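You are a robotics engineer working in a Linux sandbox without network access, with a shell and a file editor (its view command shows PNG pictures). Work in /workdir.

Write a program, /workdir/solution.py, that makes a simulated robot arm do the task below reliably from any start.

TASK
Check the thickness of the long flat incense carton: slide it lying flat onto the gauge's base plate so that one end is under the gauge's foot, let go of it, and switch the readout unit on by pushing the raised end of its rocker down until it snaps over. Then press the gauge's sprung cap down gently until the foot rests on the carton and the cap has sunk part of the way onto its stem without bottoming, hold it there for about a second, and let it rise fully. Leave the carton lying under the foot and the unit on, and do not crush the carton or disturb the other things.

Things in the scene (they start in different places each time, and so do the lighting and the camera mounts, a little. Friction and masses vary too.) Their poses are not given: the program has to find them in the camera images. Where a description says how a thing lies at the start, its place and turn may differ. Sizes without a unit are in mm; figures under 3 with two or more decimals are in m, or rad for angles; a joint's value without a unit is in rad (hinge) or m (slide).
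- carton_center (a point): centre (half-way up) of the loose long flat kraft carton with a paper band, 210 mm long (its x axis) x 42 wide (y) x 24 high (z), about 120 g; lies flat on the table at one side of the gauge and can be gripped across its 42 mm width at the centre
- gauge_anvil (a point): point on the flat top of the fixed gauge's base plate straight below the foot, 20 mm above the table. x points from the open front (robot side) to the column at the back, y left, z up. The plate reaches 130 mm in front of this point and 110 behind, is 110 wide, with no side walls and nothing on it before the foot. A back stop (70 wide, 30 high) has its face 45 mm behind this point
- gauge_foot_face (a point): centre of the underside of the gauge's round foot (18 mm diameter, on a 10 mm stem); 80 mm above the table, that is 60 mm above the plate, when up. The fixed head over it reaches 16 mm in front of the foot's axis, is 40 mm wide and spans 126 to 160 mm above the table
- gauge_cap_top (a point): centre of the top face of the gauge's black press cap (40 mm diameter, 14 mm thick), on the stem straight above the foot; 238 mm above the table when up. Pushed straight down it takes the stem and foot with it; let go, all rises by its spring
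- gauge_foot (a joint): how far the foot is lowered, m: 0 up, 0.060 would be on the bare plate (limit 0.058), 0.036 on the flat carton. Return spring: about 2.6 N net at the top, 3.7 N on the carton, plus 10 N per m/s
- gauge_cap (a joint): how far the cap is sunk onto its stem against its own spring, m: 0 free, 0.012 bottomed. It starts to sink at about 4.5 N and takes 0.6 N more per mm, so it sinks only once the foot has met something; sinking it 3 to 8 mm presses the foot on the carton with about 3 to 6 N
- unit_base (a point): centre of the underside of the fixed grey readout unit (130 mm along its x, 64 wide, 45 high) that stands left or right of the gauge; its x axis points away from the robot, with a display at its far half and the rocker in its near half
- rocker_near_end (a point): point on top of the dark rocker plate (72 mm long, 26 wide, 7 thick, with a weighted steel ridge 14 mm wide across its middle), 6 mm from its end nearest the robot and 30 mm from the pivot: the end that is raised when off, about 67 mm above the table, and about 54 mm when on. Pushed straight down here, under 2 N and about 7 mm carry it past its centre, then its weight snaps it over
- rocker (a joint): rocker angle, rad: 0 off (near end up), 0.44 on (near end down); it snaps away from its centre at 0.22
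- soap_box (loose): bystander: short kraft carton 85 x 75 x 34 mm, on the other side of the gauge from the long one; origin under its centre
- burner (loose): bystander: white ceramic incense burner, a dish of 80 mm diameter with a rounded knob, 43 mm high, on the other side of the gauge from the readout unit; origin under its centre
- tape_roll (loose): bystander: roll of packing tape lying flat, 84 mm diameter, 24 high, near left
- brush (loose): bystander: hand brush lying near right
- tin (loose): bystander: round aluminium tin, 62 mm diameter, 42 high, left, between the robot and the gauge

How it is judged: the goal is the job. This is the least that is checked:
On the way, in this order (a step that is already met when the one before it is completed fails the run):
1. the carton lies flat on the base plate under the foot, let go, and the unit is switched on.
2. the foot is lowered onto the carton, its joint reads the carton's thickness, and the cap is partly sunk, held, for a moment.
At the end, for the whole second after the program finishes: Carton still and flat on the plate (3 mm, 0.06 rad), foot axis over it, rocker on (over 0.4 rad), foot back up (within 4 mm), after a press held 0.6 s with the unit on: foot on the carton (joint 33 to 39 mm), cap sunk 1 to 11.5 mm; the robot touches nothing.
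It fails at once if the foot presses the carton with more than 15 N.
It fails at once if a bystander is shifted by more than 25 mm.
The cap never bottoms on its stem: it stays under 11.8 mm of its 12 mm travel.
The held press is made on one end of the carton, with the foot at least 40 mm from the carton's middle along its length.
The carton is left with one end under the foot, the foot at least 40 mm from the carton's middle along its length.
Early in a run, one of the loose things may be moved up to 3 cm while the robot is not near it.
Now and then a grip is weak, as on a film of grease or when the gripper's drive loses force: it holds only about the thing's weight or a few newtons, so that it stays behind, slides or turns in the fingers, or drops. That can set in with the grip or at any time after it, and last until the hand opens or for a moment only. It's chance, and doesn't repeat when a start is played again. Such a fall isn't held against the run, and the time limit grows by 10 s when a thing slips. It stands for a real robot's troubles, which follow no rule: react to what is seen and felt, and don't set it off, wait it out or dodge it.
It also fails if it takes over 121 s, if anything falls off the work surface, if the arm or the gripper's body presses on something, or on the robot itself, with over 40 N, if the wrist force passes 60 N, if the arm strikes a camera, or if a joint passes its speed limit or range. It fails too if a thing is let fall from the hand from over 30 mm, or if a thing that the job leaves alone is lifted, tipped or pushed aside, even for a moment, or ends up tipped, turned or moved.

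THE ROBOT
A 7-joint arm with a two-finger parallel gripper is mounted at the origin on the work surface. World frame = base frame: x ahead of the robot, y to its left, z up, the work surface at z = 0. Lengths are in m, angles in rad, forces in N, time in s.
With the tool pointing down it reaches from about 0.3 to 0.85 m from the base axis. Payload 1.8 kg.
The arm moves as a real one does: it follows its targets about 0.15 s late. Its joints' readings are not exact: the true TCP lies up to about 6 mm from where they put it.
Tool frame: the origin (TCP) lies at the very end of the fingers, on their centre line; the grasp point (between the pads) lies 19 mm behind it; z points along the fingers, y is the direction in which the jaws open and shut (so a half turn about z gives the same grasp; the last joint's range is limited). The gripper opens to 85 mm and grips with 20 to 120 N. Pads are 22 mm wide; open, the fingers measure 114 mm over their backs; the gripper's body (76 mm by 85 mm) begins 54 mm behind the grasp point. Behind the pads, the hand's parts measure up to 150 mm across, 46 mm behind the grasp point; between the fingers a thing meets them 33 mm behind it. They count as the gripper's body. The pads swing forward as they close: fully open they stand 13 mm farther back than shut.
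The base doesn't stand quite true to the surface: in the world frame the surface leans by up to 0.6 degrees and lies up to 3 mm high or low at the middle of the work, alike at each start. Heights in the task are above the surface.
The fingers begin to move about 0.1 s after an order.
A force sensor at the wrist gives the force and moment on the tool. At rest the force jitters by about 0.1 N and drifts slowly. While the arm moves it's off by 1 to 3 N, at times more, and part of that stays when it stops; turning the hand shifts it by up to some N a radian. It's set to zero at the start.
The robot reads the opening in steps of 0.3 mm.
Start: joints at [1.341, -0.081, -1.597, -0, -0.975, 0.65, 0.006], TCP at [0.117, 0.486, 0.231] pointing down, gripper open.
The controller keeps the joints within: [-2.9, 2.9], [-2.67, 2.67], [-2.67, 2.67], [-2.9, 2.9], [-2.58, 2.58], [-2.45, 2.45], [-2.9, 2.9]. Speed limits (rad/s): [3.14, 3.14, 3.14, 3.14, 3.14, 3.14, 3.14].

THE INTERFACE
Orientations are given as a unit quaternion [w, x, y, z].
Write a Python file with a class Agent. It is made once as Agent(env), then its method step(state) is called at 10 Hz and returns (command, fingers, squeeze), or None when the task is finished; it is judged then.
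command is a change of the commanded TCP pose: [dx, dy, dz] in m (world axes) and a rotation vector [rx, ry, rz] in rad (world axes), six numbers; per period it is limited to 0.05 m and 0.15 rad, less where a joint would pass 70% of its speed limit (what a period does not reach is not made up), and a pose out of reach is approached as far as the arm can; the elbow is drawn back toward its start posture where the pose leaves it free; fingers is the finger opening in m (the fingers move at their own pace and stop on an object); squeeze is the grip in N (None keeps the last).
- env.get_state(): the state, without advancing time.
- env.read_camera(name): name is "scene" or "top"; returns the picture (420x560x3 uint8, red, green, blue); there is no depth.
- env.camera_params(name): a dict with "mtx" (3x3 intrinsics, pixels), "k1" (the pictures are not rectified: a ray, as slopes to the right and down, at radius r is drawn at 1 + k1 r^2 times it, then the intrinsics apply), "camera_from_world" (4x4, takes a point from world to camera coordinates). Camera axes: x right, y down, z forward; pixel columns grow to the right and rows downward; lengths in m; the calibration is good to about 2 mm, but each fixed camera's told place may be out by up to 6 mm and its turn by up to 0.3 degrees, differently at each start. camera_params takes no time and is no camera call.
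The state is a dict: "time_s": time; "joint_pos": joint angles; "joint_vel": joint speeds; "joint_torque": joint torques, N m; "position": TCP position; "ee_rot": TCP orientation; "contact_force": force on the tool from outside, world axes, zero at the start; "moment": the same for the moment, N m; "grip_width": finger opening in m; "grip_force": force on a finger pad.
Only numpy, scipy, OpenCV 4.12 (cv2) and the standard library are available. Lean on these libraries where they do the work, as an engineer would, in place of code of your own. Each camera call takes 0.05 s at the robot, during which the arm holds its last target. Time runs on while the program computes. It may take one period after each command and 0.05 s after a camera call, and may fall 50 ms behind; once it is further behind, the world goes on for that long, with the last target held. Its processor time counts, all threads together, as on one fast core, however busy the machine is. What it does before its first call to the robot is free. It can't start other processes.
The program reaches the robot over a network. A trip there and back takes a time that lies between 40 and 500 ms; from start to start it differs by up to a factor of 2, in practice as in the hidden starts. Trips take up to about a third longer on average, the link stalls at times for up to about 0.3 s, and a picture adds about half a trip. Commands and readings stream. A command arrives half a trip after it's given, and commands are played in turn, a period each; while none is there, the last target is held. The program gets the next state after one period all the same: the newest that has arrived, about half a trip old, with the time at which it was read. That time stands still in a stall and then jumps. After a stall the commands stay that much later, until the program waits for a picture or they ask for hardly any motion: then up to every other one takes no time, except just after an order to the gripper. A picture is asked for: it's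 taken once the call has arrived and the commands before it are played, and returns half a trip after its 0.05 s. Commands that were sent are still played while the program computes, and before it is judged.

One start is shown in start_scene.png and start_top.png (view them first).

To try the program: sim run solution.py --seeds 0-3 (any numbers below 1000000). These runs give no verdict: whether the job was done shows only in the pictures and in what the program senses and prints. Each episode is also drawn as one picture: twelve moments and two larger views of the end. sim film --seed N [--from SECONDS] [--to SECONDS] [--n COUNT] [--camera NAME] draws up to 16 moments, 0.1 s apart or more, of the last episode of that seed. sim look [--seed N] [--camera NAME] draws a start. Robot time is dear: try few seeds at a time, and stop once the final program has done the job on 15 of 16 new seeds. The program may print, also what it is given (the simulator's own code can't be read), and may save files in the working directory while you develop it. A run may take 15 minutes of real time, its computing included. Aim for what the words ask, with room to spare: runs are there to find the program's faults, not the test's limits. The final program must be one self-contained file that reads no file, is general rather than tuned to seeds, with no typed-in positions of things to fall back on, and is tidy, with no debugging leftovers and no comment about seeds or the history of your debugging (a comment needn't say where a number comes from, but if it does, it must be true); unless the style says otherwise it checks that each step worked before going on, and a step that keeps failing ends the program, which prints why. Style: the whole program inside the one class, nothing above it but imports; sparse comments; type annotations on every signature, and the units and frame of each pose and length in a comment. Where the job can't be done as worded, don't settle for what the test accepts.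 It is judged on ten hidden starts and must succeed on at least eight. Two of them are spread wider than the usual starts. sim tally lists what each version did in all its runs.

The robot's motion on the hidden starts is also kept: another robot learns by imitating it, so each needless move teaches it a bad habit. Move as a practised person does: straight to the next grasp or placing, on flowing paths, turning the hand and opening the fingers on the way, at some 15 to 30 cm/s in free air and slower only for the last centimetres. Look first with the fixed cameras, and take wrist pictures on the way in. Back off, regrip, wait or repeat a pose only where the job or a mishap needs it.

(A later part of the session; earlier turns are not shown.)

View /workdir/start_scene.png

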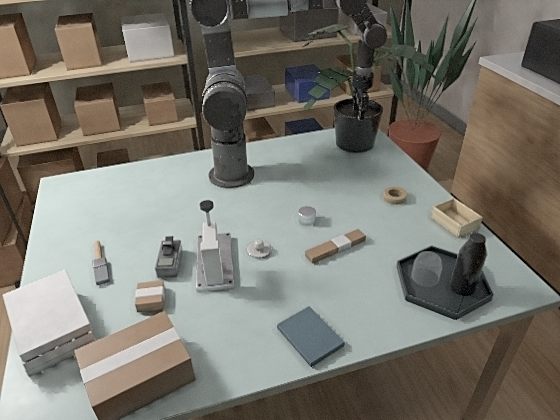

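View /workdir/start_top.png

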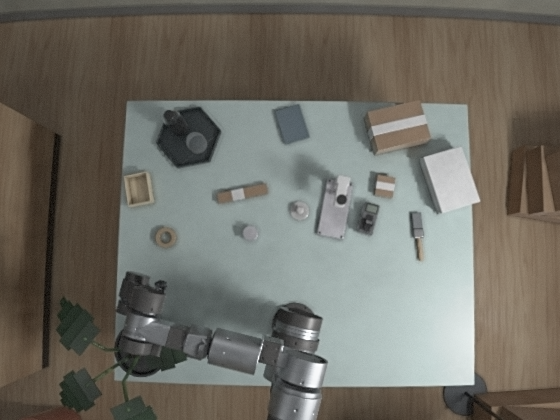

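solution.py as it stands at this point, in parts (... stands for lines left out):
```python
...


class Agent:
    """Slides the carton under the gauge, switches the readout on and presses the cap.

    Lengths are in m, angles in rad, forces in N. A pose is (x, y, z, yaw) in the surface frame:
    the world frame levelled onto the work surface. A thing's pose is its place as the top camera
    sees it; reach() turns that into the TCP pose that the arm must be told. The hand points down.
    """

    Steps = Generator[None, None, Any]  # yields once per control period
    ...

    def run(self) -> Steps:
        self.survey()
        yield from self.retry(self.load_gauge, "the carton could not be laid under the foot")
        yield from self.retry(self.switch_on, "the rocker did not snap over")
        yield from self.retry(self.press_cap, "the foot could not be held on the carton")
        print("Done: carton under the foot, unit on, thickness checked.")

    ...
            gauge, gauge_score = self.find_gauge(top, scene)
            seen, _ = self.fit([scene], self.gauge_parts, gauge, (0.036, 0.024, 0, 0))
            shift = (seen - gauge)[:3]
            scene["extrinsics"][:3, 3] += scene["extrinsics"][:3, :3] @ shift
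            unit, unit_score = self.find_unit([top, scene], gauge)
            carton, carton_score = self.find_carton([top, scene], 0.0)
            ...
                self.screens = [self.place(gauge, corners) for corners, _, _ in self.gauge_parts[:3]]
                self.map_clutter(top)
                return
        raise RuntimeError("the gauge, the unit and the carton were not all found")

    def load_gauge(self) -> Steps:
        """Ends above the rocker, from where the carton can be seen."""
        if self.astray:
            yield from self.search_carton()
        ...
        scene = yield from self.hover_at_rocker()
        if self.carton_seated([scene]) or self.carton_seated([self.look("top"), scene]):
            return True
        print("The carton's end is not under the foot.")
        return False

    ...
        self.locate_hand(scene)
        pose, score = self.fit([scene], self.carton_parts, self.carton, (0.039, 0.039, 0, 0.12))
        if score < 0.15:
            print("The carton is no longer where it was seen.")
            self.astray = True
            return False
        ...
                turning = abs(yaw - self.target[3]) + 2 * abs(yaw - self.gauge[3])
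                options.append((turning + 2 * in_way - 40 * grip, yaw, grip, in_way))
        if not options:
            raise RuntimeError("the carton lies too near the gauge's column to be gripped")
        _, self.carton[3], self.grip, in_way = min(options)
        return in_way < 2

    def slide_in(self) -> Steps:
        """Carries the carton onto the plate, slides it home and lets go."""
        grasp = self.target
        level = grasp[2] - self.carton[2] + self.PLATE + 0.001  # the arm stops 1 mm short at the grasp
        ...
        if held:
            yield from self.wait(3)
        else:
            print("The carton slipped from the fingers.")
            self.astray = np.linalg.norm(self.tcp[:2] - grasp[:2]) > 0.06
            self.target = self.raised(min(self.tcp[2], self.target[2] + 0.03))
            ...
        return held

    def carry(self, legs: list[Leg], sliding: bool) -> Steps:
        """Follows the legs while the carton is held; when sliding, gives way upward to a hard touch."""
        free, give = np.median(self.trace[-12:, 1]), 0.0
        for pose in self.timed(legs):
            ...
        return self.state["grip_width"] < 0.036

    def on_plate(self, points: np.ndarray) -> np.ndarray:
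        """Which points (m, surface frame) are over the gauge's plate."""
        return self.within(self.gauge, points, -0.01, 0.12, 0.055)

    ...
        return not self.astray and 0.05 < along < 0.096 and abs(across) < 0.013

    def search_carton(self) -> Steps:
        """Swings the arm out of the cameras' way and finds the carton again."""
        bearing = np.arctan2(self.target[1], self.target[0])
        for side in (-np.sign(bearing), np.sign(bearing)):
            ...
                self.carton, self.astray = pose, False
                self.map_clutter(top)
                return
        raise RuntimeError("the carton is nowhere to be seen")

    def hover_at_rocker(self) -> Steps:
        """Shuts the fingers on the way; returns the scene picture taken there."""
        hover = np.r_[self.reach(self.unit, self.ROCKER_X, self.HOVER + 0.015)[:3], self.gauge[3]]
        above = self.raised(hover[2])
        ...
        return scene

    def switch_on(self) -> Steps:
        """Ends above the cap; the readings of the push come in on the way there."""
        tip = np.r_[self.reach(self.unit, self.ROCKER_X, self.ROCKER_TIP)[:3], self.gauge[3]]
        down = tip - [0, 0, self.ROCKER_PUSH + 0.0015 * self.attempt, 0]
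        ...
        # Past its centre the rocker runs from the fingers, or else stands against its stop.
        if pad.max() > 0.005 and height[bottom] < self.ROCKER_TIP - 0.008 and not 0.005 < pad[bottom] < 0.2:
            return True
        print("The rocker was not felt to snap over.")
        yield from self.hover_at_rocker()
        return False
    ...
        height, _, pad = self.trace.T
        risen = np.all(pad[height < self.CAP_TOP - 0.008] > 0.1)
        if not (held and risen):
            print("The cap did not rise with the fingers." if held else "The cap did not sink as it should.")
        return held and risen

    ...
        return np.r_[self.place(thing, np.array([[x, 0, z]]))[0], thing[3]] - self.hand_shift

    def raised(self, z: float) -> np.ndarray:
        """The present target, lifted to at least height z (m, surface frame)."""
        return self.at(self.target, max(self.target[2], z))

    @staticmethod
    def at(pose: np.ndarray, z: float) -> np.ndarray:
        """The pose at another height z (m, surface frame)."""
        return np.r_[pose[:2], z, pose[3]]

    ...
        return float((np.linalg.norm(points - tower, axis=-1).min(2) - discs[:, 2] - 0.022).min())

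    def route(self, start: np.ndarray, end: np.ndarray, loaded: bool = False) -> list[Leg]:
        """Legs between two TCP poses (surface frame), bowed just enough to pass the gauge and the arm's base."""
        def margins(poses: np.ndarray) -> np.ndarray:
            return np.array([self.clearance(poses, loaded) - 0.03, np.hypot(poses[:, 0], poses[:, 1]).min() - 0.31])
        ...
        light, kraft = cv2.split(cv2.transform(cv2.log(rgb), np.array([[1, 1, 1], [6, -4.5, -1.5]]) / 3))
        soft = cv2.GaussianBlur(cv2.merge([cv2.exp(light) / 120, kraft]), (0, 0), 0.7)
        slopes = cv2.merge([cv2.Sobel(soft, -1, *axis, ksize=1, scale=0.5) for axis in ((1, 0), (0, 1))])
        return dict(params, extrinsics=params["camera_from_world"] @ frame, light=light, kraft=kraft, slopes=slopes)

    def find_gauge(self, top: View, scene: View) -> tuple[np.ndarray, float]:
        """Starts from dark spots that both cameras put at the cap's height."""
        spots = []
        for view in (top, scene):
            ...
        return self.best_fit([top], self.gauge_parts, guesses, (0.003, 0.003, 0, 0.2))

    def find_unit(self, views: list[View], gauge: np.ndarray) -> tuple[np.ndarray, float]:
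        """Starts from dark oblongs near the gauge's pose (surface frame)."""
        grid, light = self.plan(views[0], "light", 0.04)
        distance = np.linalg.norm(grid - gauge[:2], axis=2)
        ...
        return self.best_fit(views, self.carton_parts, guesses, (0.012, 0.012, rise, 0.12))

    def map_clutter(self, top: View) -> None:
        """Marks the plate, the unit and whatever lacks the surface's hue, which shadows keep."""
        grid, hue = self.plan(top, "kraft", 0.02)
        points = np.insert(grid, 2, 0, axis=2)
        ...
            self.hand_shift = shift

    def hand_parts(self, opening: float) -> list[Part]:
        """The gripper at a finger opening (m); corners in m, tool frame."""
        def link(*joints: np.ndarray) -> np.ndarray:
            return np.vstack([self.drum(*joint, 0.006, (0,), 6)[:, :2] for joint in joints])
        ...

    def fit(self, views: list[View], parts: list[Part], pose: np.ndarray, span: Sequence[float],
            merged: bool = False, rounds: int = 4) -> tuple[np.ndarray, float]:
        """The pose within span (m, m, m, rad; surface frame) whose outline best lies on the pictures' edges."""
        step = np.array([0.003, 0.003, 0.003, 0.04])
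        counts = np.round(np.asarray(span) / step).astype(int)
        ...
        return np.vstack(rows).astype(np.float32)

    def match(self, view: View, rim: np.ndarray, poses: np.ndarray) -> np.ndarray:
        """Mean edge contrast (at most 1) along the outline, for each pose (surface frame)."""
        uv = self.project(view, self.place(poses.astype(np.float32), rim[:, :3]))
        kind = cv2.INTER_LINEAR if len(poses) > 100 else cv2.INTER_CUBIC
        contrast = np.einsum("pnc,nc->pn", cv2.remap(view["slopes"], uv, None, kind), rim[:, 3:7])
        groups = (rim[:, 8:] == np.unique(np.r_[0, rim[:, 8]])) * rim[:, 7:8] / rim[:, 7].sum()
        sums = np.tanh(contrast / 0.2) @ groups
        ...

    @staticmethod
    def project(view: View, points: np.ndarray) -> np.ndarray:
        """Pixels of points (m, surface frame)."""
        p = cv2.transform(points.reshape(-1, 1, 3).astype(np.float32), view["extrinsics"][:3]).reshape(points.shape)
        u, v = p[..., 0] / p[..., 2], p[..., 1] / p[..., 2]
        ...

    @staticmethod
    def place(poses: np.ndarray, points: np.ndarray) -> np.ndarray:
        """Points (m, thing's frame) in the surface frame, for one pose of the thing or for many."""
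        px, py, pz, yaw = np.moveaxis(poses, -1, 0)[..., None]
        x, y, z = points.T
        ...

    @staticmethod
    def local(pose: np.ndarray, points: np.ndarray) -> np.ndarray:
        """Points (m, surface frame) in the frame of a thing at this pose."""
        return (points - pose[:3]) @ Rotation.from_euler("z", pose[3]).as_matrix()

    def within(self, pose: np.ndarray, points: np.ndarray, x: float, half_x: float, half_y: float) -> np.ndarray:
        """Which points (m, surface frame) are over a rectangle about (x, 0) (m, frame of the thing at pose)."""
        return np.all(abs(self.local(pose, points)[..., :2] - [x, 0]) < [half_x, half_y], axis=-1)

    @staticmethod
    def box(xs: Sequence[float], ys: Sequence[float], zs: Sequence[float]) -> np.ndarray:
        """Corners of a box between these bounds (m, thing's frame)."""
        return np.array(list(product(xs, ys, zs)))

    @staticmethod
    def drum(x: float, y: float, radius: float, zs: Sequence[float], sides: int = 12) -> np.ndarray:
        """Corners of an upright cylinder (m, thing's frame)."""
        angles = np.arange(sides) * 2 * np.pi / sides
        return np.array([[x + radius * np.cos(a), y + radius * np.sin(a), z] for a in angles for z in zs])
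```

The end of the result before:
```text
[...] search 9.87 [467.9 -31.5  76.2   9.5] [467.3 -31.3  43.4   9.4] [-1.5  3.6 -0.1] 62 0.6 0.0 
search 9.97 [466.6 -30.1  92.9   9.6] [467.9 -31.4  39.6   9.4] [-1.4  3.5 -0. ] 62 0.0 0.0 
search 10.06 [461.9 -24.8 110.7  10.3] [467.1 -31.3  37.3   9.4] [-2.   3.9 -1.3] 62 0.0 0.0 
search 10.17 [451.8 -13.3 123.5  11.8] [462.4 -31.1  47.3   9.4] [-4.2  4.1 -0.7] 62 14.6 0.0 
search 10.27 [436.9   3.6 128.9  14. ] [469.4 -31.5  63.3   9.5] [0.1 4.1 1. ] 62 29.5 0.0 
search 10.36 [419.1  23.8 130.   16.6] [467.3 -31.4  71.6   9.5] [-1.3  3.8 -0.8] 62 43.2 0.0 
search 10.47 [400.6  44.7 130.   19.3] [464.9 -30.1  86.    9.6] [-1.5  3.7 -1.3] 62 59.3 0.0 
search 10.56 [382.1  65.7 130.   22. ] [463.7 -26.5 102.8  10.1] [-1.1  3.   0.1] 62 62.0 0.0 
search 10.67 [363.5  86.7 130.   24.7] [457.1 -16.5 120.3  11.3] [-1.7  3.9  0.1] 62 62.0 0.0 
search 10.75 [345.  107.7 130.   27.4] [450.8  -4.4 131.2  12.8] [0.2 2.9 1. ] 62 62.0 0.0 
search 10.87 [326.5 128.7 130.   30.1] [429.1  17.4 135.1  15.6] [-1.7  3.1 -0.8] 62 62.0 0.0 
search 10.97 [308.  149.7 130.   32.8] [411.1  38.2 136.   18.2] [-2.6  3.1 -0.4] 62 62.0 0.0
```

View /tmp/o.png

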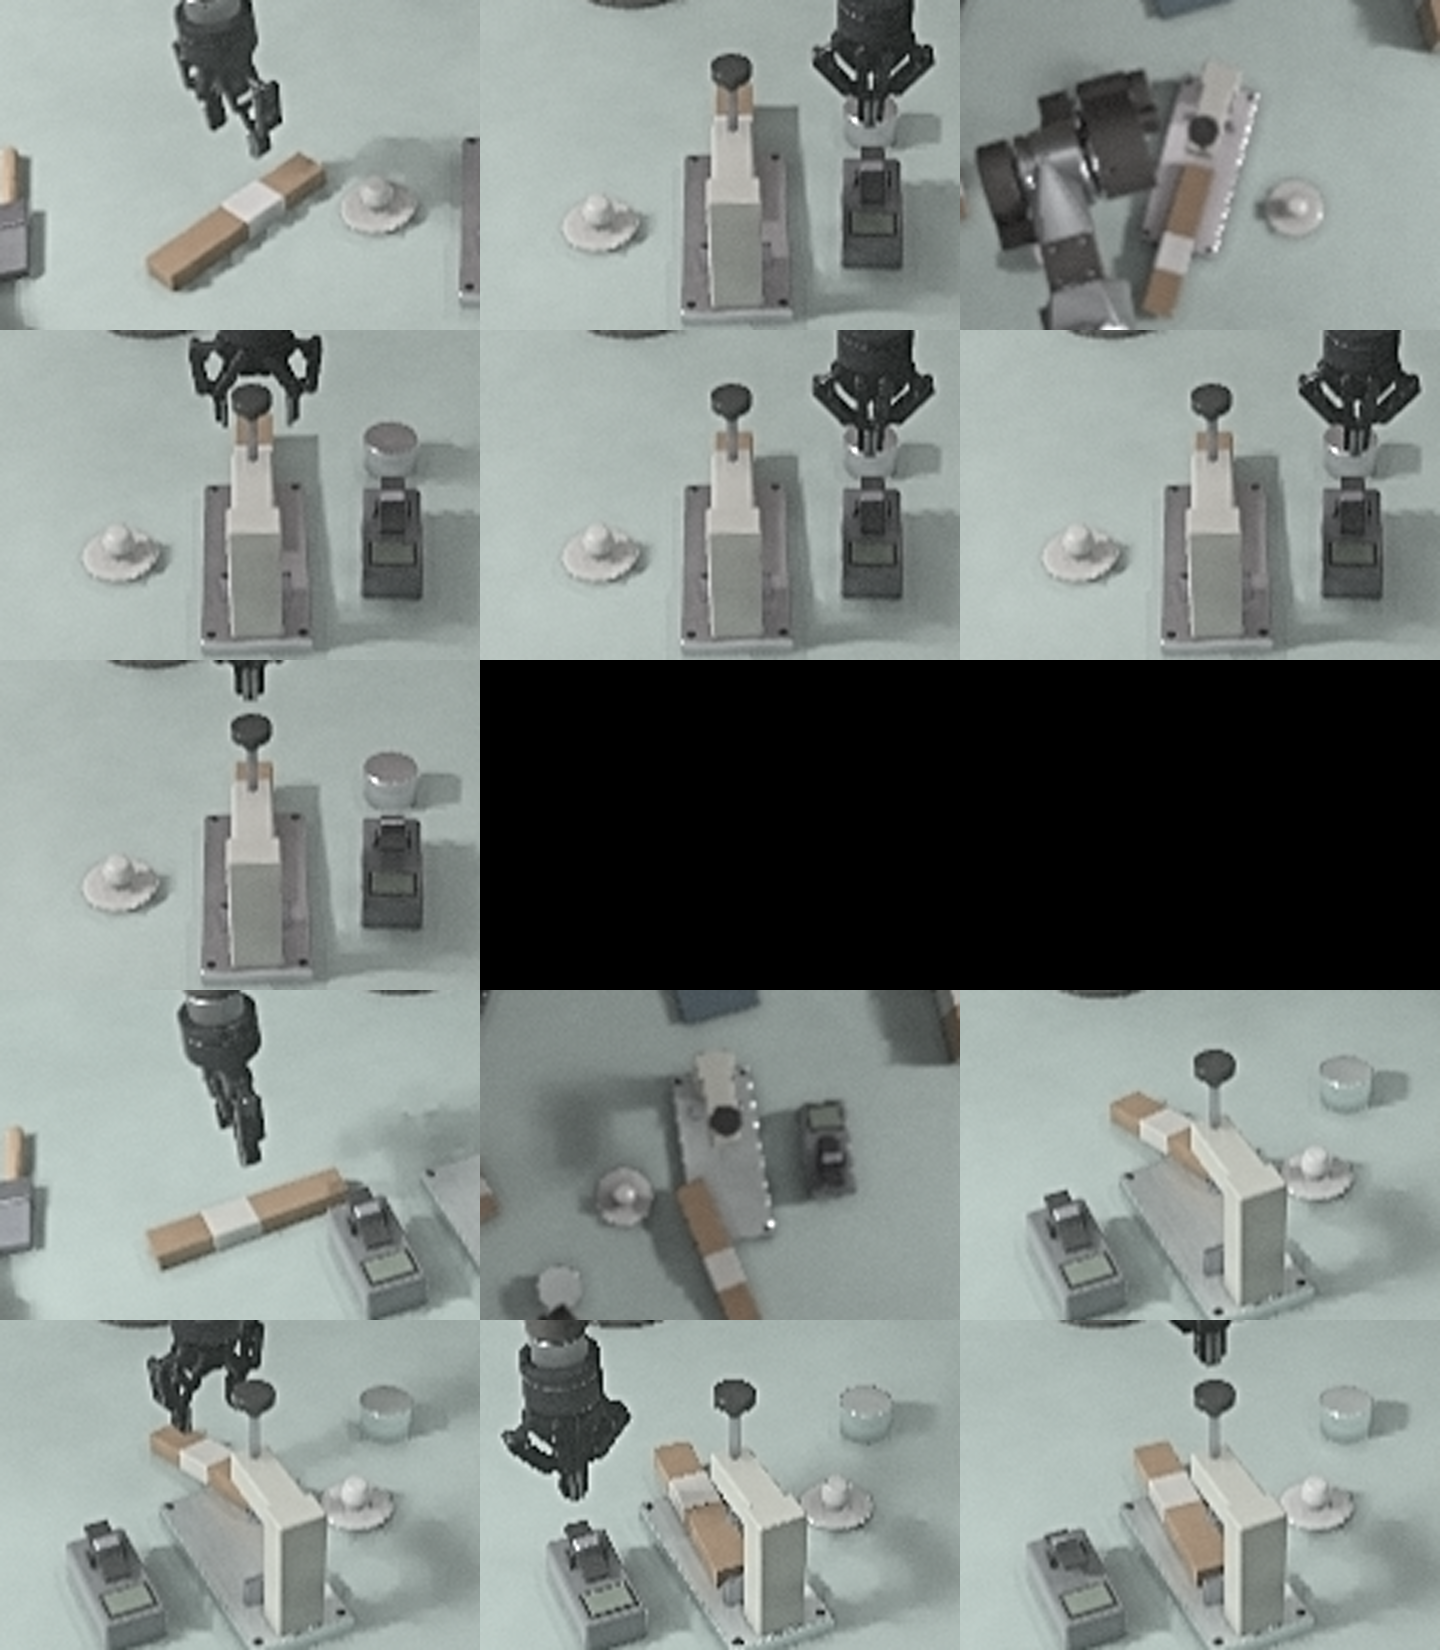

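```bash
cd /workdir; cat > solution.py <<'E'
from collections.abc import Callable, Generator, Sequence
from itertools import product
from operator import itemgetter
from typing import Any

import cv2
import numpy as np
from scipy.spatial.transform import Rotation


class Agent:
    """Slides the carton under the gauge, switches the readout on and presses the cap.

    A pose is (x, y, z, yaw) in m and rad in the surface frame: the world frame levelled onto the
    work surface. A thing's pose is its place as the top camera sees it; reach() turns that into
    the TCP pose that the arm must be told. The hand always points down.
    """

    Steps = Generator[None, None, Any]  # yields once per control period
    Leg = tuple[np.ndarray, float]  # TCP pose to go to (m, rad; surface frame), speed (m/s)
    Part = tuple[np.ndarray, str, float]  # convex solid: corners (m, thing's frame), shade, weight
    Fit = tuple[np.ndarray, float]  # pose (m, rad; surface frame), score
    View = dict[str, Any]

    PERIOD = 0.1  # s
    START = np.array([0.117, 0.486, 0.231])  # m, world frame: the TCP's target at the start
    LEAN = Rotation.from_rotvec([-0.0064, -0.0052, 0.0])  # rad: surface frame in the world frame
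    ORIGIN = np.array([0.0, 0.0, -0.0007])  # m, world frame: origin of the surface frame
    TRIES = 4

    FAST, NEAR = 0.28, 0.12  # m/s
    TURN = 1.1  # rad/s
    SHORT = 0.001  # m, how far joint friction stops the TCP above a target it is lowered to
    SAG = 0.0015  # m, how far it draws the TCP down at the start of an outward slide
    OPEN = 0.062  # m, finger opening around the carton
    SQUEEZE = 20.0  # N

    PLATE, ROCKER_TIP, CAP_TOP = 0.020, 0.068, 0.238  # m above the surface
    HOVER, CRUISE = 0.085, 0.095  # m, TCP above the surface
    GRIP_HEIGHT = 0.003  # m, TCP above the carton's underside
    LAND, SEAT = 0.122, 0.075  # m, gauge frame: carton's centre before the foot on landing, at rest
    ROCKER_X = -0.052  # m, unit frame: where the rocker is pushed
    ROCKER_PUSH = 0.011  # m, down from its raised tip
    FOOT_TRAVEL, CAP_SINK = 0.036, 0.0055  # m, down
    CAP_PRELOAD, CAP_RATE = 4.5, 600.0  # N, N/m

    def __init__(self, env: Any) -> None:
        cv2.setNumThreads(1)
        self.env = env
        self.job = self.run()
        self.attempt = 0
        self.state: dict[str, Any] = {}
        self.target = self.sent = self.tcp = np.zeros(4)  # TCP poses (m, rad; surface frame)
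        self.fingers = self.OPEN  # m
        self.trace = np.zeros((0, 3))  # rows: TCP height (m, surface frame), upward and pad force (N)
        self.scene_shift = np.zeros(3)  # m, surface frame: a place in the scene view less in the top view
        self.hand_shift = np.zeros(4)  # m, surface frame: the TCP as seen less the arm's reading of it
        self.gauge, self.unit, self.carton = np.zeros((3, 4))  # poses (m, rad; surface frame)
        self.pitch = 0.0  # rad, how the carton rises along its x
        self.astray = False  # whether the carton's place is unknown
        self.grip_x = self.grip_z = 0.0  # m, carton frame: the TCP while it is held
        self.clutter = np.zeros((0, 3))  # m, surface frame: points under things other than the carton
        self.screens: list[np.ndarray] = []  # m, surface frame: corners of solids that hide things
        self.gauge_parts = [  # m, gauge frame: cap, head, column, four bolts, plate
            (self.drum(0, 0, 0.0204, (0.224, 0.238)), "dark", 2.0),
            (self.box((-0.016, 0.104), (-0.02, 0.02), (0.126, 0.16)), "any", 0.0),
            (self.box((0.07, 0.104), (-0.025, 0.025), (0.02, 0.16)), "any", 1.0),
            *[(self.drum(x, y, 0.005, (0.021,), 6), "dark", 4.0)
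              for x, y in product((-0.12, 0.1), (-0.045, 0.045))],
            (self.box((-0.13, 0.11), (-0.055, 0.055), (0.02,)), "any", 0.7)]
        self.unit_parts = [  # m, unit frame: the rocker's ridge, display, case
            (self.box((-0.023, -0.009), (-0.013, 0.013), (0.068,)), "light", 1.0),
            (self.box((0.028, 0.057), (-0.022, 0.022), (0.046,)), "light", 2.0),
            (self.box((-0.065, 0.065), (-0.032, 0.032), (0.0, 0.045)), "dark", 1.0)]

    def step(self, state: dict[str, Any]) -> tuple[np.ndarray, float, float] | None:
        """Returns the TCP's change (m, rad; world axes), the finger opening (m) and the squeeze (N)."""
        first = not self.state
        self.sense(state)
        if first:
            self.target = self.sent = np.r_[self.LEAN.inv().apply(self.START - self.ORIGIN), self.tcp[3]]
        try:
            next(self.job)
        except StopIteration:
            return None
        except RuntimeError as reason:
            print(f"Stopped: {reason}.")
            return None
        change, self.sent = self.target - self.sent, self.target
        turn = self.LEAN * Rotation.from_euler("z", change[3])
        if not first:  # the first command also squares the hand to the surface
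            turn = turn * self.LEAN.inv()
        return np.r_[self.LEAN.apply(change[:3]), turn.as_rotvec()], self.fingers, self.SQUEEZE

    def sense(self, state: dict[str, Any]) -> None:
        self.state = state
        x, y, _ = (self.LEAN.inv() * Rotation.from_quat(state["ee_rot"], scalar_first=True)).apply([1, 0, 0])
        self.tcp = np.r_[self.LEAN.inv().apply(state["position"] - self.ORIGIN), np.arctan2(y, x)]
        self.trace = np.vstack([self.trace, [self.tcp[2], state["contact_force"][2], state["grip_force"]]])

    # The job

    def run(self) -> Steps:
        self.survey()
        yield from self.retry(self.load_gauge, "the carton could not be laid under the foot")
        yield from self.retry(self.switch_on, "the unit could not be switched on")
        yield from self.retry(self.press_cap, "the foot could not be held on the carton")
        print("Done.")

    def retry(self, action: Callable[[], Steps], failure: str) -> Steps:
        for self.attempt in range(self.TRIES):
            if (yield from action()):
                return
        raise RuntimeError(failure)

    def survey(self) -> None:
        for _ in range(self.TRIES):
            top, scene = self.look("top"), self.look("scene")
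            gauge, gauge_score = self.find_gauge(top, scene)
            seen, _ = self.fit([scene], self.gauge_parts, gauge, (0.036, 0.024, 0, 0))
            shift = (seen - gauge)[:3]
            scene["extrinsics"][:3, 3] += scene["extrinsics"][:3, :3] @ shift
            unit, unit_score = self.find_unit([top, scene], gauge)
            carton, carton_score = self.find_carton([top, scene])
            if gauge_score > 0.25 and unit_score > 0.15 and carton_score > 0.15:
                self.gauge, self.unit, self.carton, self.scene_shift = gauge, unit, carton, shift
                self.screens = [self.place(gauge, corners) for corners, _, _ in self.gauge_parts[:3]]
                self.map_clutter(top)
                return
        raise RuntimeError("the gauge, the unit and the carton were not all found")

    def load_gauge(self) -> Steps:
        """Ends above the rocker, from where the carton can be seen."""
        if self.astray:
            yield from self.search_carton()
        if not ((yield from self.pick()) and (yield from self.slide_in())):
            return False
        scene = yield from self.hover_at_rocker()
        if self.carton_seated([scene]) or self.carton_seated([self.look("top"), scene]):
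            return True
        print("The carton's end is not under the foot.")
        return False

    def pick(self) -> Steps:
        self.fingers = self.OPEN
        self.choose_grasp()
        hover = self.reach(self.carton, self.grip_x, self.HOVER)
        above = self.at(hover, hover[2] + 0.02)
        yield from self.follow([*self.route(self.raised(above[2]), above), (hover, self.FAST)])
        yield from self.wait(1)
        scene = self.look("scene")
        self.locate_hand(scene)
        pose, score = self.fit([scene], self.carton_parts(self.pitch), self.carton, (0.039, 0.039, 0, 0.12))
        if score < 0.15:
            print("The carton is no longer where it was seen.")
            self.astray = True
            return False
        self.carton = pose
        roomy = self.choose_grasp()
        grasp = self.reach(self.carton, self.grip_x, self.GRIP_HEIGHT + self.pitch * self.grip_x)
        # m above the surface, m/s: the slow end of the descent, which feels its way among clutter
        slow, speed = (grasp[2] + 0.015, 0.06) if roomy else (max(0.048, grasp[2]), 0.008)
        for pose in self.timed([(self.at(grasp, hover[2] - 0.02), self.NEAR),
                                (self.at(grasp, slow), 0.15), (grasp, speed)]):
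            if self.state["grip_force"] > 0.5:  # a fingertip has met something
                self.target = self.raised(self.tcp[2] + 0.003)
                break
            self.target = pose
            yield
        self.grip_z = self.GRIP_HEIGHT + self.SHORT + self.target[2] - grasp[2]
        self.fingers = 0.0
        yield from self.wait(4)
        return True

    def choose_grasp(self) -> bool:
        """Picks the carton's leading end and the place to hold it; tells whether the fingers have room."""
        clutter = self.clutter[self.within(self.carton, self.clutter, 0, 0.1, 0.06)]
        if self.on_plate(self.carton[:3]):
            clutter = clutter[~self.within(self.gauge, clutter, -0.01, 0.13, 0.065)]
        bearing = np.arctan2(self.carton[1], self.carton[0])
        options = []
        for half_turns, x in product(range(-2, 3), np.arange(0, -0.075, -0.005)):  # x: m, carton frame
            pose = self.carton + [0, 0, 0, np.pi * half_turns]
            last_joint = bearing - pose[3]
            if abs(last_joint) < 2.55 and self.clearance(self.reach(pose, x, 0)[None], False) > 0.015:
                in_way = int(self.within(pose, clutter, x, 0.017, 0.05).sum())
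                turning = abs(pose[3] - self.target[3]) + 2 * abs(pose[3] - self.gauge[3])
                options.append((turning + 2 * in_way - 40 * x, pose, x, half_turns, in_way))
        if not options:
            raise RuntimeError("the carton lies too near the gauge's column to be gripped")
        _, self.carton, self.grip_x, half_turns, in_way = min(options, key=itemgetter(0))
        self.pitch *= (-1) ** half_turns
        return in_way < 2

    def slide_in(self) -> Steps:
        """Carries the carton onto the plate, slides it home and lets go."""
        grasp = self.target
        level = self.PLATE + self.grip_z  # m, TCP above the surface
        if not (self.on_plate(self.carton[:3]) and abs(self.carton[3] - self.gauge[3]) < 0.3):
            clear = self.at(grasp, grasp[2] + 0.012)
            while self.clearance(clear[None], True) < 0.005:  # out from under the foot before lifting
                clear[:2] -= 0.005 * np.array([np.cos(self.gauge[3]), np.sin(self.gauge[3])])
            above = self.reach(self.gauge, self.grip_x - self.LAND - 0.022, self.CRUISE)
            land = self.reach(self.gauge, self.grip_x - self.LAND, level)
            yield from self.carry([(clear, self.NEAR), *self.route(self.at(clear, self.CRUISE), above, True),
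                                   (self.at(land, level + 0.022), 0.16), (land, 0.03)], False)
        seat = self.reach(self.gauge, self.grip_x - self.SEAT, level + 0.0005)
        start = self.at(0.9 * self.target + 0.1 * seat, level + self.SAG)
        yield from self.carry([(start, 0.06), (seat, 0.06)], True)
        self.fingers = self.OPEN
        if self.slipped():
            print("The carton slipped from the fingers.")
            self.astray = np.linalg.norm(self.tcp[:2] - grasp[:2]) > 0.06
            self.target = self.raised(min(self.tcp[2], self.target[2] + 0.03))  # not down onto it
            yield
            return False
        self.pitch = 0.0
        yield from self.wait(3)
        return True

    def carry(self, legs: list[Leg], sliding: bool) -> Steps:
        """Follows the legs while the carton is held; when sliding, gives way upward to a hard touch."""
        free, give = np.median(self.trace[-12:, 1]), 0.0  # N, m
        for pose in self.timed(legs):
            if self.slipped():
                return
            if sliding:
                give += np.clip((self.trace[-1, 1] - free - 8) * 2e-5, 0, 0.0007)
            self.target = self.at(pose, pose[2] + give)
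            yield

    def slipped(self) -> bool:
        return self.state["grip_width"] < 0.036  # m

    def on_plate(self, points: np.ndarray) -> np.ndarray:
        """Which points (m, surface frame) are over the gauge's plate."""
        return self.within(self.gauge, points, -0.01, 0.12, 0.055)

    def carton_seated(self, views: list[View]) -> bool:
        guess = self.reach(self.gauge, -self.SEAT - 0.015, self.PLATE) + self.hand_shift
        turn = 0.12 if len(views) > 1 else 0  # rad; the scene camera may see only the carton's tail
        self.carton, score = self.fit(views, self.carton_parts(0), guess, (0.045, 0.021, 0, turn))
        self.astray = score < 0.14
        along, across, _ = self.local(self.carton, self.gauge[:3])  # m, carton frame: the foot's axis
        if self.astray or not (0.05 < along < 0.096 and abs(across) < 0.013):
            return False
        print(f"Carton in place: foot {along * 1000:.0f} mm from its middle, {across * 1000:.0f} mm aside.")
        return True

    def search_carton(self) -> Steps:
        """Swings the arm out of the cameras' way and finds the carton again."""
        bearing = np.arctan2(self.target[1], self.target[0])
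        for side in (-np.sign(bearing), np.sign(bearing)):
            yaw = bearing + 0.8 * side
            aside = np.array([0.33 * np.cos(yaw), 0.33 * np.sin(yaw), 0.13, yaw])  # m, rad; surface frame
            yield from self.follow(self.route(self.raised(aside[2]), aside))
            views = [self.look("top"), self.look("scene")]
            pose, self.pitch, score = self.find_fallen_carton(views)
            if score > 0.15:
                self.carton, self.astray = pose, False
                self.map_clutter(views[0])
                return
        raise RuntimeError("the carton is nowhere to be seen")

    def hover_at_rocker(self) -> Steps:
        """Shuts the fingers on the way; returns the scene picture taken there."""
        hover = self.over_rocker(self.HOVER + 0.015)
        above = self.raised(hover[2])
        for self.target in self.timed([*self.route(above, self.at(hover, above[2])), (hover, self.FAST)]):
            if self.target[2] > self.PLATE + 0.04:
                self.fingers = 0.0
            yield
        yield from self.wait(1)
        scene = self.look("scene")
        self.locate_hand(scene)
        return scene

    def over_rocker(self, z: float) -> np.ndarray:
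        """TCP pose (surface frame) at height z (m) over the rocker's near end."""
        return np.r_[self.reach(self.unit, self.ROCKER_X, z)[:3], self.gauge[3]]

    def switch_on(self) -> Steps:
        """Ends above the cap; the readings of the push come in on the way there."""
        down = self.over_rocker(self.ROCKER_TIP - self.ROCKER_PUSH - 0.0015 * self.attempt)
        self.trace = self.trace[-1:]
        yield from self.follow([(self.at(down, self.ROCKER_TIP + 0.007), 0.09), (down, 0.025)])
        yield from self.wait(1)
        above = self.reach(self.gauge, 0, self.CAP_TOP + 0.022)
        out = down[:2] - above[:2]
        beside = above + np.r_[0.055 * out / np.linalg.norm(out), 0.008, 0]
        yield from self.follow([(self.raised(0.1), 0.2), (beside, self.FAST), (above, 0.2)])
        height, _, pad = self.trace.T
        bottom = height.argmin()
        # Past its centre the rocker runs from the fingers, or else stands against its stop.
        resisting = 0.005 < pad[bottom] < 0.2  # N
        if pad.max() > 0.005 and height[bottom] < self.ROCKER_TIP - 0.008 and not resisting:
            print("Unit on: the rocker snapped over.")
            return True
        print("The rocker was not felt to snap over.")
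        yield from self.hover_at_rocker()
        return False

    def press_cap(self) -> Steps:
        if self.attempt:
            self.locate_hand(self.look("scene"))
        top = self.reach(self.gauge, 0, self.CAP_TOP)
        stroke = self.FOOT_TRAVEL + self.CAP_SINK + self.SHORT  # m
        self.trace = self.trace[-1:]
        for pose in self.timed([(self.at(top, top[2] + 0.006), 0.07), (self.at(top, top[2] - 0.004), 0.03),
                                (self.at(top, top[2] - stroke), 0.04)]):
            first_touch = self.trace[self.trace[:, 2] > 0.1, 0].max(initial=0)  # m above the surface
            self.target = self.at(pose, max(pose[2], first_touch - stroke))
            yield
        held = yield from self.hold_cap(np.median(self.trace[self.trace[:, 2] <= 0.1, 1]))
        self.trace = self.trace[-1:]
        yield from self.follow([(top, 0.07), (self.at(top, top[2] + 0.035), self.NEAR)])
        yield from self.dwell(0)
        height, _, pad = self.trace.T
        risen = np.all(pad[height < self.CAP_TOP - 0.008] > 0.1)
        if not (held and risen):
            print("The cap did not rise with the fingers." if held else "The cap did not sink as it should.")
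        return held and risen

    def hold_cap(self, free: float) -> Steps:
        """Holds the cap partly sunk, as read from its spring; free is the upward force (N) before the touch."""
        for _ in range(3):
            yield from self.dwell(0.45)  # the readings' delay makes this about a second
            force = self.trace[-2:, 1].mean() - free
            sink = (force - self.CAP_PRELOAD) / self.CAP_RATE  # m
            if 0.003 < sink < 0.008:
                print(f"Foot held on the carton, cap sunk {sink * 1000:.1f} mm.")
                return True
            if force < 1.5:
                break
            z = self.target[2] + max(sink - self.CAP_SINK, -0.004)  # m above the surface
            yield from self.follow([(self.at(self.target, z), 0.02)])
        return False

    # Motion

    def reach(self, thing: np.ndarray, x: float, z: float) -> np.ndarray:
        """TCP pose (surface frame) at (x, 0, z) (m, frame of the thing at that pose), turned as it is."""
        return np.r_[self.place(thing, np.array([[x, 0, z]]))[0], thing[3]] - self.hand_shift

    def raised(self, z: float) -> np.ndarray:
        """The present target, lifted to at least height z (m, surface frame)."""
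        return self.at(self.target, max(self.target[2], z))

    def clearance(self, poses: np.ndarray, loaded: bool) -> float:
        """Least level gap (m) from the gauge's head to the hand and its load at TCP poses (surface frame)."""
        discs = [(0, 0, 0.038), (0, 0.052, 0.02), (0, -0.052, 0.02)]  # m, tool frame: x, y, radius
        if loaded:
            discs += [(x - self.grip_x, 0, 0.022) for x in np.linspace(-0.088, 0.088, 7)]
        discs = np.array(discs)
        centres = self.place(poses + self.hand_shift, discs)[:, :, None, :2]
        head = self.place(self.gauge, np.linspace([0.004, 0, 0], [0.09, 0, 0], 5))[:, :2]  # m, its mid-line
        return float((np.linalg.norm(centres - head, axis=-1).min(2) - discs[:, 2] - 0.022).min())

    def route(self, start: np.ndarray, end: np.ndarray, loaded: bool = False) -> list[Leg]:
        """Legs between two TCP poses (surface frame), bowed just enough to pass the gauge and the arm's base."""
        def margins(poses: np.ndarray) -> np.ndarray:  # m
            return np.array([self.clearance(poses, loaded) - 0.03, np.hypot(*poses.T[:2]).min() - 0.31])

        t = np.linspace(0, 1, 21)[:, None]
        chord = end - start
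        normal = np.array([-chord[1], chord[0], 0, 0]) / (np.hypot(*chord[:2]) + 1e-9)
        needed = np.minimum(margins(np.array([start, end])) - 0.002, 0)
        bows = sorted(np.arange(-0.2, 0.21, 0.01), key=abs)  # m
        paths = [start + t * chord + 4 * t * (1 - t) * bow * normal for bow in bows]
        best = np.argmax([min(0, *(margins(path) - needed)) for path in paths])
        return [(pose, self.FAST) for pose in paths[best]]

    def timed(self, legs: list[Leg]) -> np.ndarray:
        """One TCP pose (surface frame) per period along the legs, with eased ends and rounded corners."""
        poses = np.array([self.target] + [pose for pose, _ in legs])
        moves = np.diff(poses, axis=0)
        spans = np.maximum(np.linalg.norm(moves[:, :3], axis=1) / [speed for _, speed in legs],
                           abs(moves[:, 3]) / self.TURN)
        times = np.r_[0, np.cumsum(spans + 1e-6)]
        ticks = np.arange(-3, times[-1] / self.PERIOD + 5) * self.PERIOD
        window = np.array([1, 2, 3, 2, 1]) / 9
        return np.transpose([np.convolve(np.interp(ticks, times, axis), window, "valid") for axis in poses.T])

    def follow(self, legs: list[Leg]) -> Steps:
        for self.target in self.timed(legs):
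            yield

    def dwell(self, seconds: float) -> Steps:
        """Stays until the readings have shown the hand at its target's height for this long."""
        arrival = np.inf
        for _ in range(25):
            if abs(self.tcp[2] - self.target[2]) < 0.0025:
                arrival = min(arrival, self.state["time_s"])
            if self.state["time_s"] - arrival >= seconds:
                return
            yield

    def wait(self, periods: int) -> Steps:
        for _ in range(periods):
            yield

    # Vision

    def look(self, camera: str) -> View:
        """A picture as log brightness, kraft hue and their slopes, with its camera in the surface frame."""
        rgb = self.env.read_camera(camera).astype(np.float32) + 15
        self.sense(self.env.get_state())
        params = self.env.camera_params(camera)
        frame = np.eye(4)
        frame[:3, :3] = self.LEAN.as_matrix()
        frame[:3, 3] = self.ORIGIN + (self.scene_shift if camera == "scene" else 0)
        light, kraft = cv2.split(cv2.transform(cv2.log(rgb), np.array([[1, 1, 1], [6, -4.5, -1.5]]) / 3))
        soft = cv2.GaussianBlur(cv2.merge([cv2.exp(light) / 120, kraft]), (0, 0), 0.7)
        slopes = cv2.merge([cv2.Sobel(soft, -1, *axis, ksize=1, scale=0.5) for axis in ((1, 0), (0, 1))])
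        extrinsics = params["camera_from_world"] @ frame
        return dict(params, extrinsics=extrinsics, light=light, kraft=kraft, slopes=slopes)

    def find_gauge(self, top: View, scene: View) -> Fit:
        """Starts from dark spots that both cameras put at the cap's height."""
        spots = []
        for view in (top, scene):
            grid, light = self.plan(view, "light", self.CAP_TOP - 0.004)
            spots.append(cv2.GaussianBlur(light, (0, 0), 5.6) - cv2.GaussianBlur(light, (0, 0), 2))
        spot = spots[0] + np.minimum(spots[0], cv2.dilate(spots[1], np.ones((15, 9))))
        guesses = [np.r_[grid[cell], 0, yaw] for cell in self.peaks(spot, 3) for yaw in (-0.4, 0, 0.4)]
        return self.best_fit([top], self.gauge_parts, guesses, (0.003, 0.003, 0, 0.2))

    def find_unit(self, views: list[View], gauge: np.ndarray) -> Fit:
        """Starts from dark oblongs near the gauge's pose (surface frame)."""
        grid, light = self.plan(views[0], "light", 0.04)
        distance = np.linalg.norm(grid - gauge[:2], axis=2)  # m
        dark = -self.bar_contrast(light, 0.13, 0.064, gauge[3]) * ((distance > 0.08) & (distance < 0.32))
        guesses = [np.r_[grid[cell], 0, gauge[3]] for cell in self.peaks(dark, 4)]
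        return self.best_fit(views, self.unit_parts, guesses, (0.009, 0.009, 0, 0.36))

    def find_carton(self, views: list[View]) -> Fit:
        return self.best_fit(views, self.carton_parts(0), self.kraft_bars(views[0]), (0.012, 0.012, 0, 0.12))

    def find_fallen_carton(self, views: list[View]) -> tuple[np.ndarray, float, float]:
        """Pose (surface frame), pitch (rad) and score of the carton, lying flat or with one end propped up."""
        rests = [(0.0, 0.0), (self.PLATE, 0.0)]  # height of its underside's centre (m), pitch (rad)
        rests += [(0.105 * pitch, sign * pitch) for pitch in (0.1, 0.18, 0.26, 0.36) for sign in (-1, 1)]
        bars = self.kraft_bars(views[0])
        fits = [(*self.best_fit(views, self.carton_parts(pitch), [self.at(bar, z) for bar in bars],
                                (0.012, 0.012, 0, 0.12)), pitch) for z, pitch in rests]
        pose, score, pitch = max(fits, key=itemgetter(1))
        if self.on_plate(pose[:3]) and pose[2] < self.PLATE:
            pose[2], pitch = self.PLATE, 0.0
        return pose, pitch, score

    def kraft_bars(self, top: View) -> list[np.ndarray]:
        """Rough poses (surface frame) of the kraft patches most like the carton."""
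        grid, kraft = self.plan(top, "kraft", 0.02)
        wide = cv2.getStructuringElement(cv2.MORPH_ELLIPSE, (13, 13))
        narrow = np.minimum(cv2.morphologyEx(cv2.blur(kraft, (2, 2), anchor=(0, 0)), cv2.MORPH_TOPHAT, wide), 0.5)
        yaws = np.arange(16) * np.pi / 16
        bars = np.array([self.bar_contrast(narrow, 0.21, 0.042, yaw) for yaw in yaws])
        return [np.r_[grid[cell], 0, yaws[bars[:, cell[0], cell[1]].argmax()]] for cell in self.peaks(bars.max(0), 4)]

    def map_clutter(self, top: View) -> None:
        """Marks the plate, the unit and whatever lacks the surface's hue, which shadows keep."""
        grid, hue = self.plan(top, "kraft", 0.02)
        points = np.insert(grid, 2, 0, axis=2)
        loose = (cv2.blur(hue, (3, 3)) > np.median(hue) + 0.04) & ~self.within(self.carton, points, 0, 0.12, 0.036)
        loose = cv2.medianBlur(loose.astype(np.uint8), 3) > 0
        self.clutter = points[loose | self.on_plate(points) | self.within(self.unit, points, 0, 0.068, 0.035)]

    def locate_hand(self, scene: View) -> None:
        """Measures hand_shift from the empty hand's outline; a poor view leaves it as it was."""
        tcp = self.target + np.clip(self.tcp - self.target, -0.002, 0.002)  # the reading may be an old one
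        parts = [(self.place(tcp, corners * [1, -1, -1]), shade, weight)
                 for corners, shade, weight in self.hand_parts(self.fingers)]
        shift, score = self.fit([scene], parts, self.hand_shift, (0.027, 0.021, 0, 0), merged=True)
        if score > 0.3:
            self.hand_shift = shift

    def carton_parts(self, pitch: float) -> list[Part]:
        """The carton rising by pitch (rad) along its x; corners in m from the centre of its underside."""
        corners = self.box((-0.105, 0.105), (-0.021, 0.021), (0.0, 0.024))
        return [(Rotation.from_euler("y", -pitch).apply(corners), "kraft", 1.0)]

    def hand_parts(self, opening: float) -> list[Part]:
        """The gripper at a finger opening (m); corners in m, tool frame."""
        def link(*joints: np.ndarray) -> np.ndarray:
            return np.vstack([self.drum(*joint, 0.006, (0,), 6)[:, :2] for joint in joints])

        # One finger's linkage as (y, z) in m, tool frame.
        inner, outer = np.array([0.0132, -0.1017]), np.array([0.0306, -0.1077])
        angle = np.arcsin((opening / 2 - 0.0057) / 0.0575)
        pin = inner + 0.0575 * np.array([np.sin(angle), np.cos(angle)])
        knuckle = pin + [0.018, -0.0065]
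        elbow = outer + 0.0317 * np.array([np.cos(0.58 - angle), np.sin(0.58 - angle)])
        pad = pin + [[-0.0075, 0.0445], [0, 0.0445], [0.006, 0.024], [0.006, 0.006], [-0.0075, 0.006]]
        profiles = [(pad, 0.01, 3.0), (link(pin, knuckle), 0.013, 1.0), (link(pin, inner), 0.015, 1.0),
                    (link(knuckle, elbow), 0.011, 1.0), (link(elbow, outer), 0.008, 1.0)]
        fingers = [(np.array([[x, side * y, z] for y, z in profile for x in (-half, half)]), "dark", weight)
                   for profile, half, weight in profiles for side in (-1, 1)]
        palm = self.box((-0.016, 0.016), (-0.029, 0.029), (-0.083,))
        body = np.vstack([palm, self.drum(0, 0, 0.037, (-0.16, -0.13))])
        wrist = self.drum(0, 0, 0.033, (-0.26, -0.16))
        return [*fingers, (body, "dark", 1.0), (wrist, "dark", 0.0)]

    def best_fit(self, views: list[View], parts: list[Part], guesses: list[np.ndarray],
                 span: Sequence[float]) -> Fit:
        """Refines the best of the guessed poses (surface frame), each searched within span (m, m, m, rad)."""
        pose, _ = max((self.fit(views, parts, guess, span, rounds=1) for guess in guesses), key=itemgetter(1))
        return self.fit(views, parts, pose, np.minimum(span, (0.006, 0.006, 0.006, 0.04)))

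    def fit(self, views: list[View], parts: list[Part], pose: np.ndarray, span: Sequence[float],
            merged: bool = False, rounds: int = 4) -> Fit:
        """The pose within span (m, m, m, rad; surface frame) whose outline best lies on the pictures' edges."""
        step = np.array([0.003, 0.003, 0.003, 0.04])
        counts = np.round(np.asarray(span) / step).astype(int)
        for k in range(rounds):
            if k < 2:
                rims = [self.outline(view, parts, pose, merged) for view in views]
            poses = pose + (np.indices(2 * counts + 1).reshape(4, -1).T - counts) * step
            scores = np.mean([self.match(view, rim, poses) for view, rim in zip(views, rims)], axis=0)
            pose, step, counts = poses[scores.argmax()], step / 2, np.minimum(counts, 1)
        return pose, float(scores.max())

    def outline(self, view: View, parts: list[Part], pose: np.ndarray, merged: bool) -> np.ndarray:
        """Samples the parts' outlines at a pose (surface frame).

        Earlier parts hide later ones; merged parts share one outline. Each row holds a point
        (m, thing's frame), the four image slopes expected there, a weight, and a label that is zero
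        where the sign of the contrast is known and otherwise names the edge.
        """
        pixels = [self.project(view, self.place(pose, corners)) for corners, _, _ in parts]
        hulls = [cv2.convexHull(uv, returnPoints=False)[:, 0] for uv in pixels]
        screens = [cv2.convexHull(self.project(view, corners)) for corners in self.screens if not merged]
        rows = []
        for k, ((corners, shade, weight), uv, a) in enumerate(zip(parts, pixels, hulls)):
            if weight == 0:
                continue
            b = np.roll(a, -1)
            length = np.linalg.norm(uv[b] - uv[a], axis=1) + 1e-6  # pixels
            count = (length / 2.5).astype(int) + 1
            edge = np.repeat(np.arange(len(a)), count)
            t = np.concatenate([(np.arange(n) + 0.5) / n for n in count])[:, None]
            inward = (uv[b] - uv[a])[:, ::-1] * [-1, 1] / length[:, None]
            slopes = np.zeros((len(edge), 2, 2))
            slopes[:, :, int(shade == "kraft")] = -inward[edge] if shade == "dark" else inward[edge]
            covers = screens + [pixels[i][hulls[i]] for i in range(len(parts) if merged else k) if i != k]
            seen = [all(cv2.pointPolygonTest(cover, p, True) < (0.05 if merged else -1) for cover in covers)
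                    for p in ((1 - t) * uv[a[edge]] + t * uv[b[edge]]).tolist()]
            rows.append(np.c_[(1 - t) * corners[a[edge]] + t * corners[b[edge]], slopes.reshape(-1, 4),
                              weight * (length / count)[edge], (100 * k + edge + 1) * (shade == "any")][seen])
        return np.vstack(rows).astype(np.float32)

    def match(self, view: View, rim: np.ndarray, poses: np.ndarray) -> np.ndarray:
        """Mean edge contrast (at most 1) along the outline, for each pose (surface frame)."""
        if not len(rim):
            return np.zeros(len(poses))
        uv = self.project(view, self.place(poses.astype(np.float32), rim[:, :3]))
        kind = cv2.INTER_LINEAR if len(poses) > 100 else cv2.INTER_CUBIC
        contrast = np.einsum("pnc,nc->pn", cv2.remap(view["slopes"], uv, None, kind), rim[:, 3:7])
        groups = (rim[:, 8:] == np.unique(np.r_[0, rim[:, 8]])) * rim[:, 7:8] / rim[:, 7].sum()
        sums = np.tanh(contrast / 0.2) @ groups
        return sums[:, 0] + abs(sums[:, 1:]).sum(1)

    def plan(self, view: View, channel: str, z: float) -> tuple[np.ndarray, np.ndarray]:
        """A 5 mm grid of (x, y) (m, surface frame) in the arm's reach, and the picture on it at height z (m)."""
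        grid = np.dstack(np.mgrid[0.2:0.9:0.005, -0.65:0.65:0.005])
        uv = self.project(view, np.insert(grid, 2, z, axis=2))
        return grid, cv2.remap(view[channel], uv, None, cv2.INTER_LINEAR)

    @staticmethod
    def bar_contrast(plan: np.ndarray, length: float, width: float, yaw: float) -> np.ndarray:
        """Mean of the plan inside a rectangle (m; yaw in rad, surface frame) less that just around it."""
        x, y = np.mgrid[-27:28, -27:28] * 0.005
        along, across = x * np.cos(yaw) + y * np.sin(yaw), y * np.cos(yaw) - x * np.sin(yaw)
        gap = np.maximum(abs(along) - length / 2, abs(across) - width / 2)
        inside, around = gap < 0, (gap > 0.004) & (gap < 0.024)
        return cv2.filter2D(plan, -1, (inside / inside.sum() - around / around.sum()).astype(np.float32))

    @staticmethod
    def peaks(plan: np.ndarray, count: int) -> list[tuple[int, int]]:
        rows, columns = np.nonzero(plan == cv2.dilate(plan, np.ones((17, 17))))
        return [(rows[k], columns[k]) for k in np.argsort(-plan[rows, columns])[:count]]

    # Geometry

    @staticmethod
    def project(view: View, points: np.ndarray) -> np.ndarray:
        """Pixels of points (m, surface frame)."""
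        p = cv2.transform(points.reshape(-1, 1, 3).astype(np.float32), view["extrinsics"][:3]).reshape(points.shape)
        u, v = p[..., 0] / p[..., 2], p[..., 1] / p[..., 2]
        bend = 1 + float(view["k1"]) * (u * u + v * v)
        (fx, _, cx), (_, fy, cy), _ = view["mtx"].tolist()
        return np.stack([fx * bend * u + cx, fy * bend * v + cy], axis=-1)

    @staticmethod
    def place(poses: np.ndarray, points: np.ndarray) -> np.ndarray:
        """Points (m, thing's frame) in the surface frame, for one pose of the thing or for many."""
        px, py, pz, yaw = np.moveaxis(poses, -1, 0)[..., None]
        x, y, z = points.T
        c, s = np.cos(yaw), np.sin(yaw)
        return np.stack([px + c * x - s * y, py + s * x + c * y, pz + z], axis=-1)

    @staticmethod
    def local(pose: np.ndarray, points: np.ndarray) -> np.ndarray:
        """Points (m, surface frame) in the frame of a thing at this pose."""
        return (points - pose[:3]) @ Rotation.from_euler("z", pose[3]).as_matrix()

    def within(self, pose: np.ndarray, points: np.ndarray, x: float, half_x: float, half_y: float) -> np.ndarray:
        """Which points (m, surface frame) are over a rectangle about (x, 0) (m, frame of the thing at pose)."""
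        return np.all(abs(self.local(pose, points)[..., :2] - [x, 0]) < [half_x, half_y], axis=-1)

    @staticmethod
    def at(pose: np.ndarray, z: float) -> np.ndarray:
        """The pose at another height z (m, surface frame)."""
        return np.r_[pose[:2], z, pose[3]]

    @staticmethod
    def box(xs: Sequence[float], ys: Sequence[float], zs: Sequence[float]) -> np.ndarray:
        """Corners of a box between these bounds (m, thing's frame)."""
        return np.array(list(product(xs, ys, zs)))

    @staticmethod
    def drum(x: float, y: float, radius: float, zs: Sequence[float], sides: int = 12) -> np.ndarray:
        """Corners of an upright cylinder (m, thing's frame)."""
        angles = np.arange(sides) * 2 * np.pi / sides
        return np.array([[x + radius * np.cos(a), y + radius * np.sin(a), z] for a in angles for z in zs])
E
sed -i "s/self.grip or not r: self.note('grasp',self.carton,self.grip,r)/self.grip_x or self.pitch or not r: self.note('grasp',self.carton,self.pitch,self.grip_x,r)/; s/'wait','arrive'/'wait','dwell'/" dev/wrap.txt
cd dev; cat > off3.py <<'E'
exec(open('off.py').read().split('out=[]')[0])
def dd(p,q): return {p[0]:p[1],p[0]+'_p':p[2],q[0]:q[1],q[0]+'_p':q[2],'state':q[3]}
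for s in (7,8,9,13,21):
    log,pics=pickle.load(open(f'../data/run{s}.pkl','rb'))
    A=Agent(Env(dd(pics[0],pics[1])));A.survey()
    A.env=Env(dd(pics[3],pics[4]));t=time.process_time()
    p,pitch,sc=A.find_fallen_carton([A.look('top'),A.look('scene')]);t=time.process_time()-t
    A.env=Env(dd(pics[5],pics[5]))
    q=A.fit([A.look('scene')],A.carton_parts(pitch),p,(.039,.039,0,.12))
    print(s,p,pitch,round(sc,2),round(t,2),q[0]-p,round(q[1],2))
# flat cartons must not be taken for leaning ones
r=[]
for s in range(24):
    A=Agent(Env(load(s)));A.survey();p,pitch,sc=A.find_fallen_carton([A.look('top'),A.look('scene')]);r.append((round(p[2],3),pitch))
print(r)
E
python off3.py
```

```text
7 [ 0.422 -0.188  0.     2.769] 0.0 0.34 0.68 [-0.001 -0.001  0.     0.005] 0.33
8 [ 0.434 -0.004  0.019  0.423] 0.18 0.3 0.57 [ 0.002 -0.003  0.    -0.02 ] 0.28
9 [ 0.412 -0.015  0.011  0.091] 0.1 0.3 0.6 [-0.003 -0.     0.    -0.01 ] 0.28
13 [ 0.442 -0.024  0.019  2.759] -0.18 0.33 0.68 [ 0.001 -0.     0.     0.   ] 0.36
21 [0.443 0.184 0.    0.438] 0.0 0.35 0.57 [-0. -0.  0.  0.] 0.42
[(0.0, 0.0), (0.0, 0.0), (0.0, 0.0), (0.0, 0.0), (0.0, 0.0), (0.0, 0.0), (0.0, 0.0), (0.0, 0.0), (0.0, 0.0), (0.0, 0.0), (0.0, 0.0), (0.0, 0.0), (0.0, 0.0), (0.0, 0.0), (0.0, 0.0), (0.0, 0.0), (0.01, 0.1), (0.0, 0.0), (0.01, 0.1), (0.0, 0.0), (0.0, 0.0), (0.0, 0.0), (0.0, 0.0), (0.0, 0.0)]
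```

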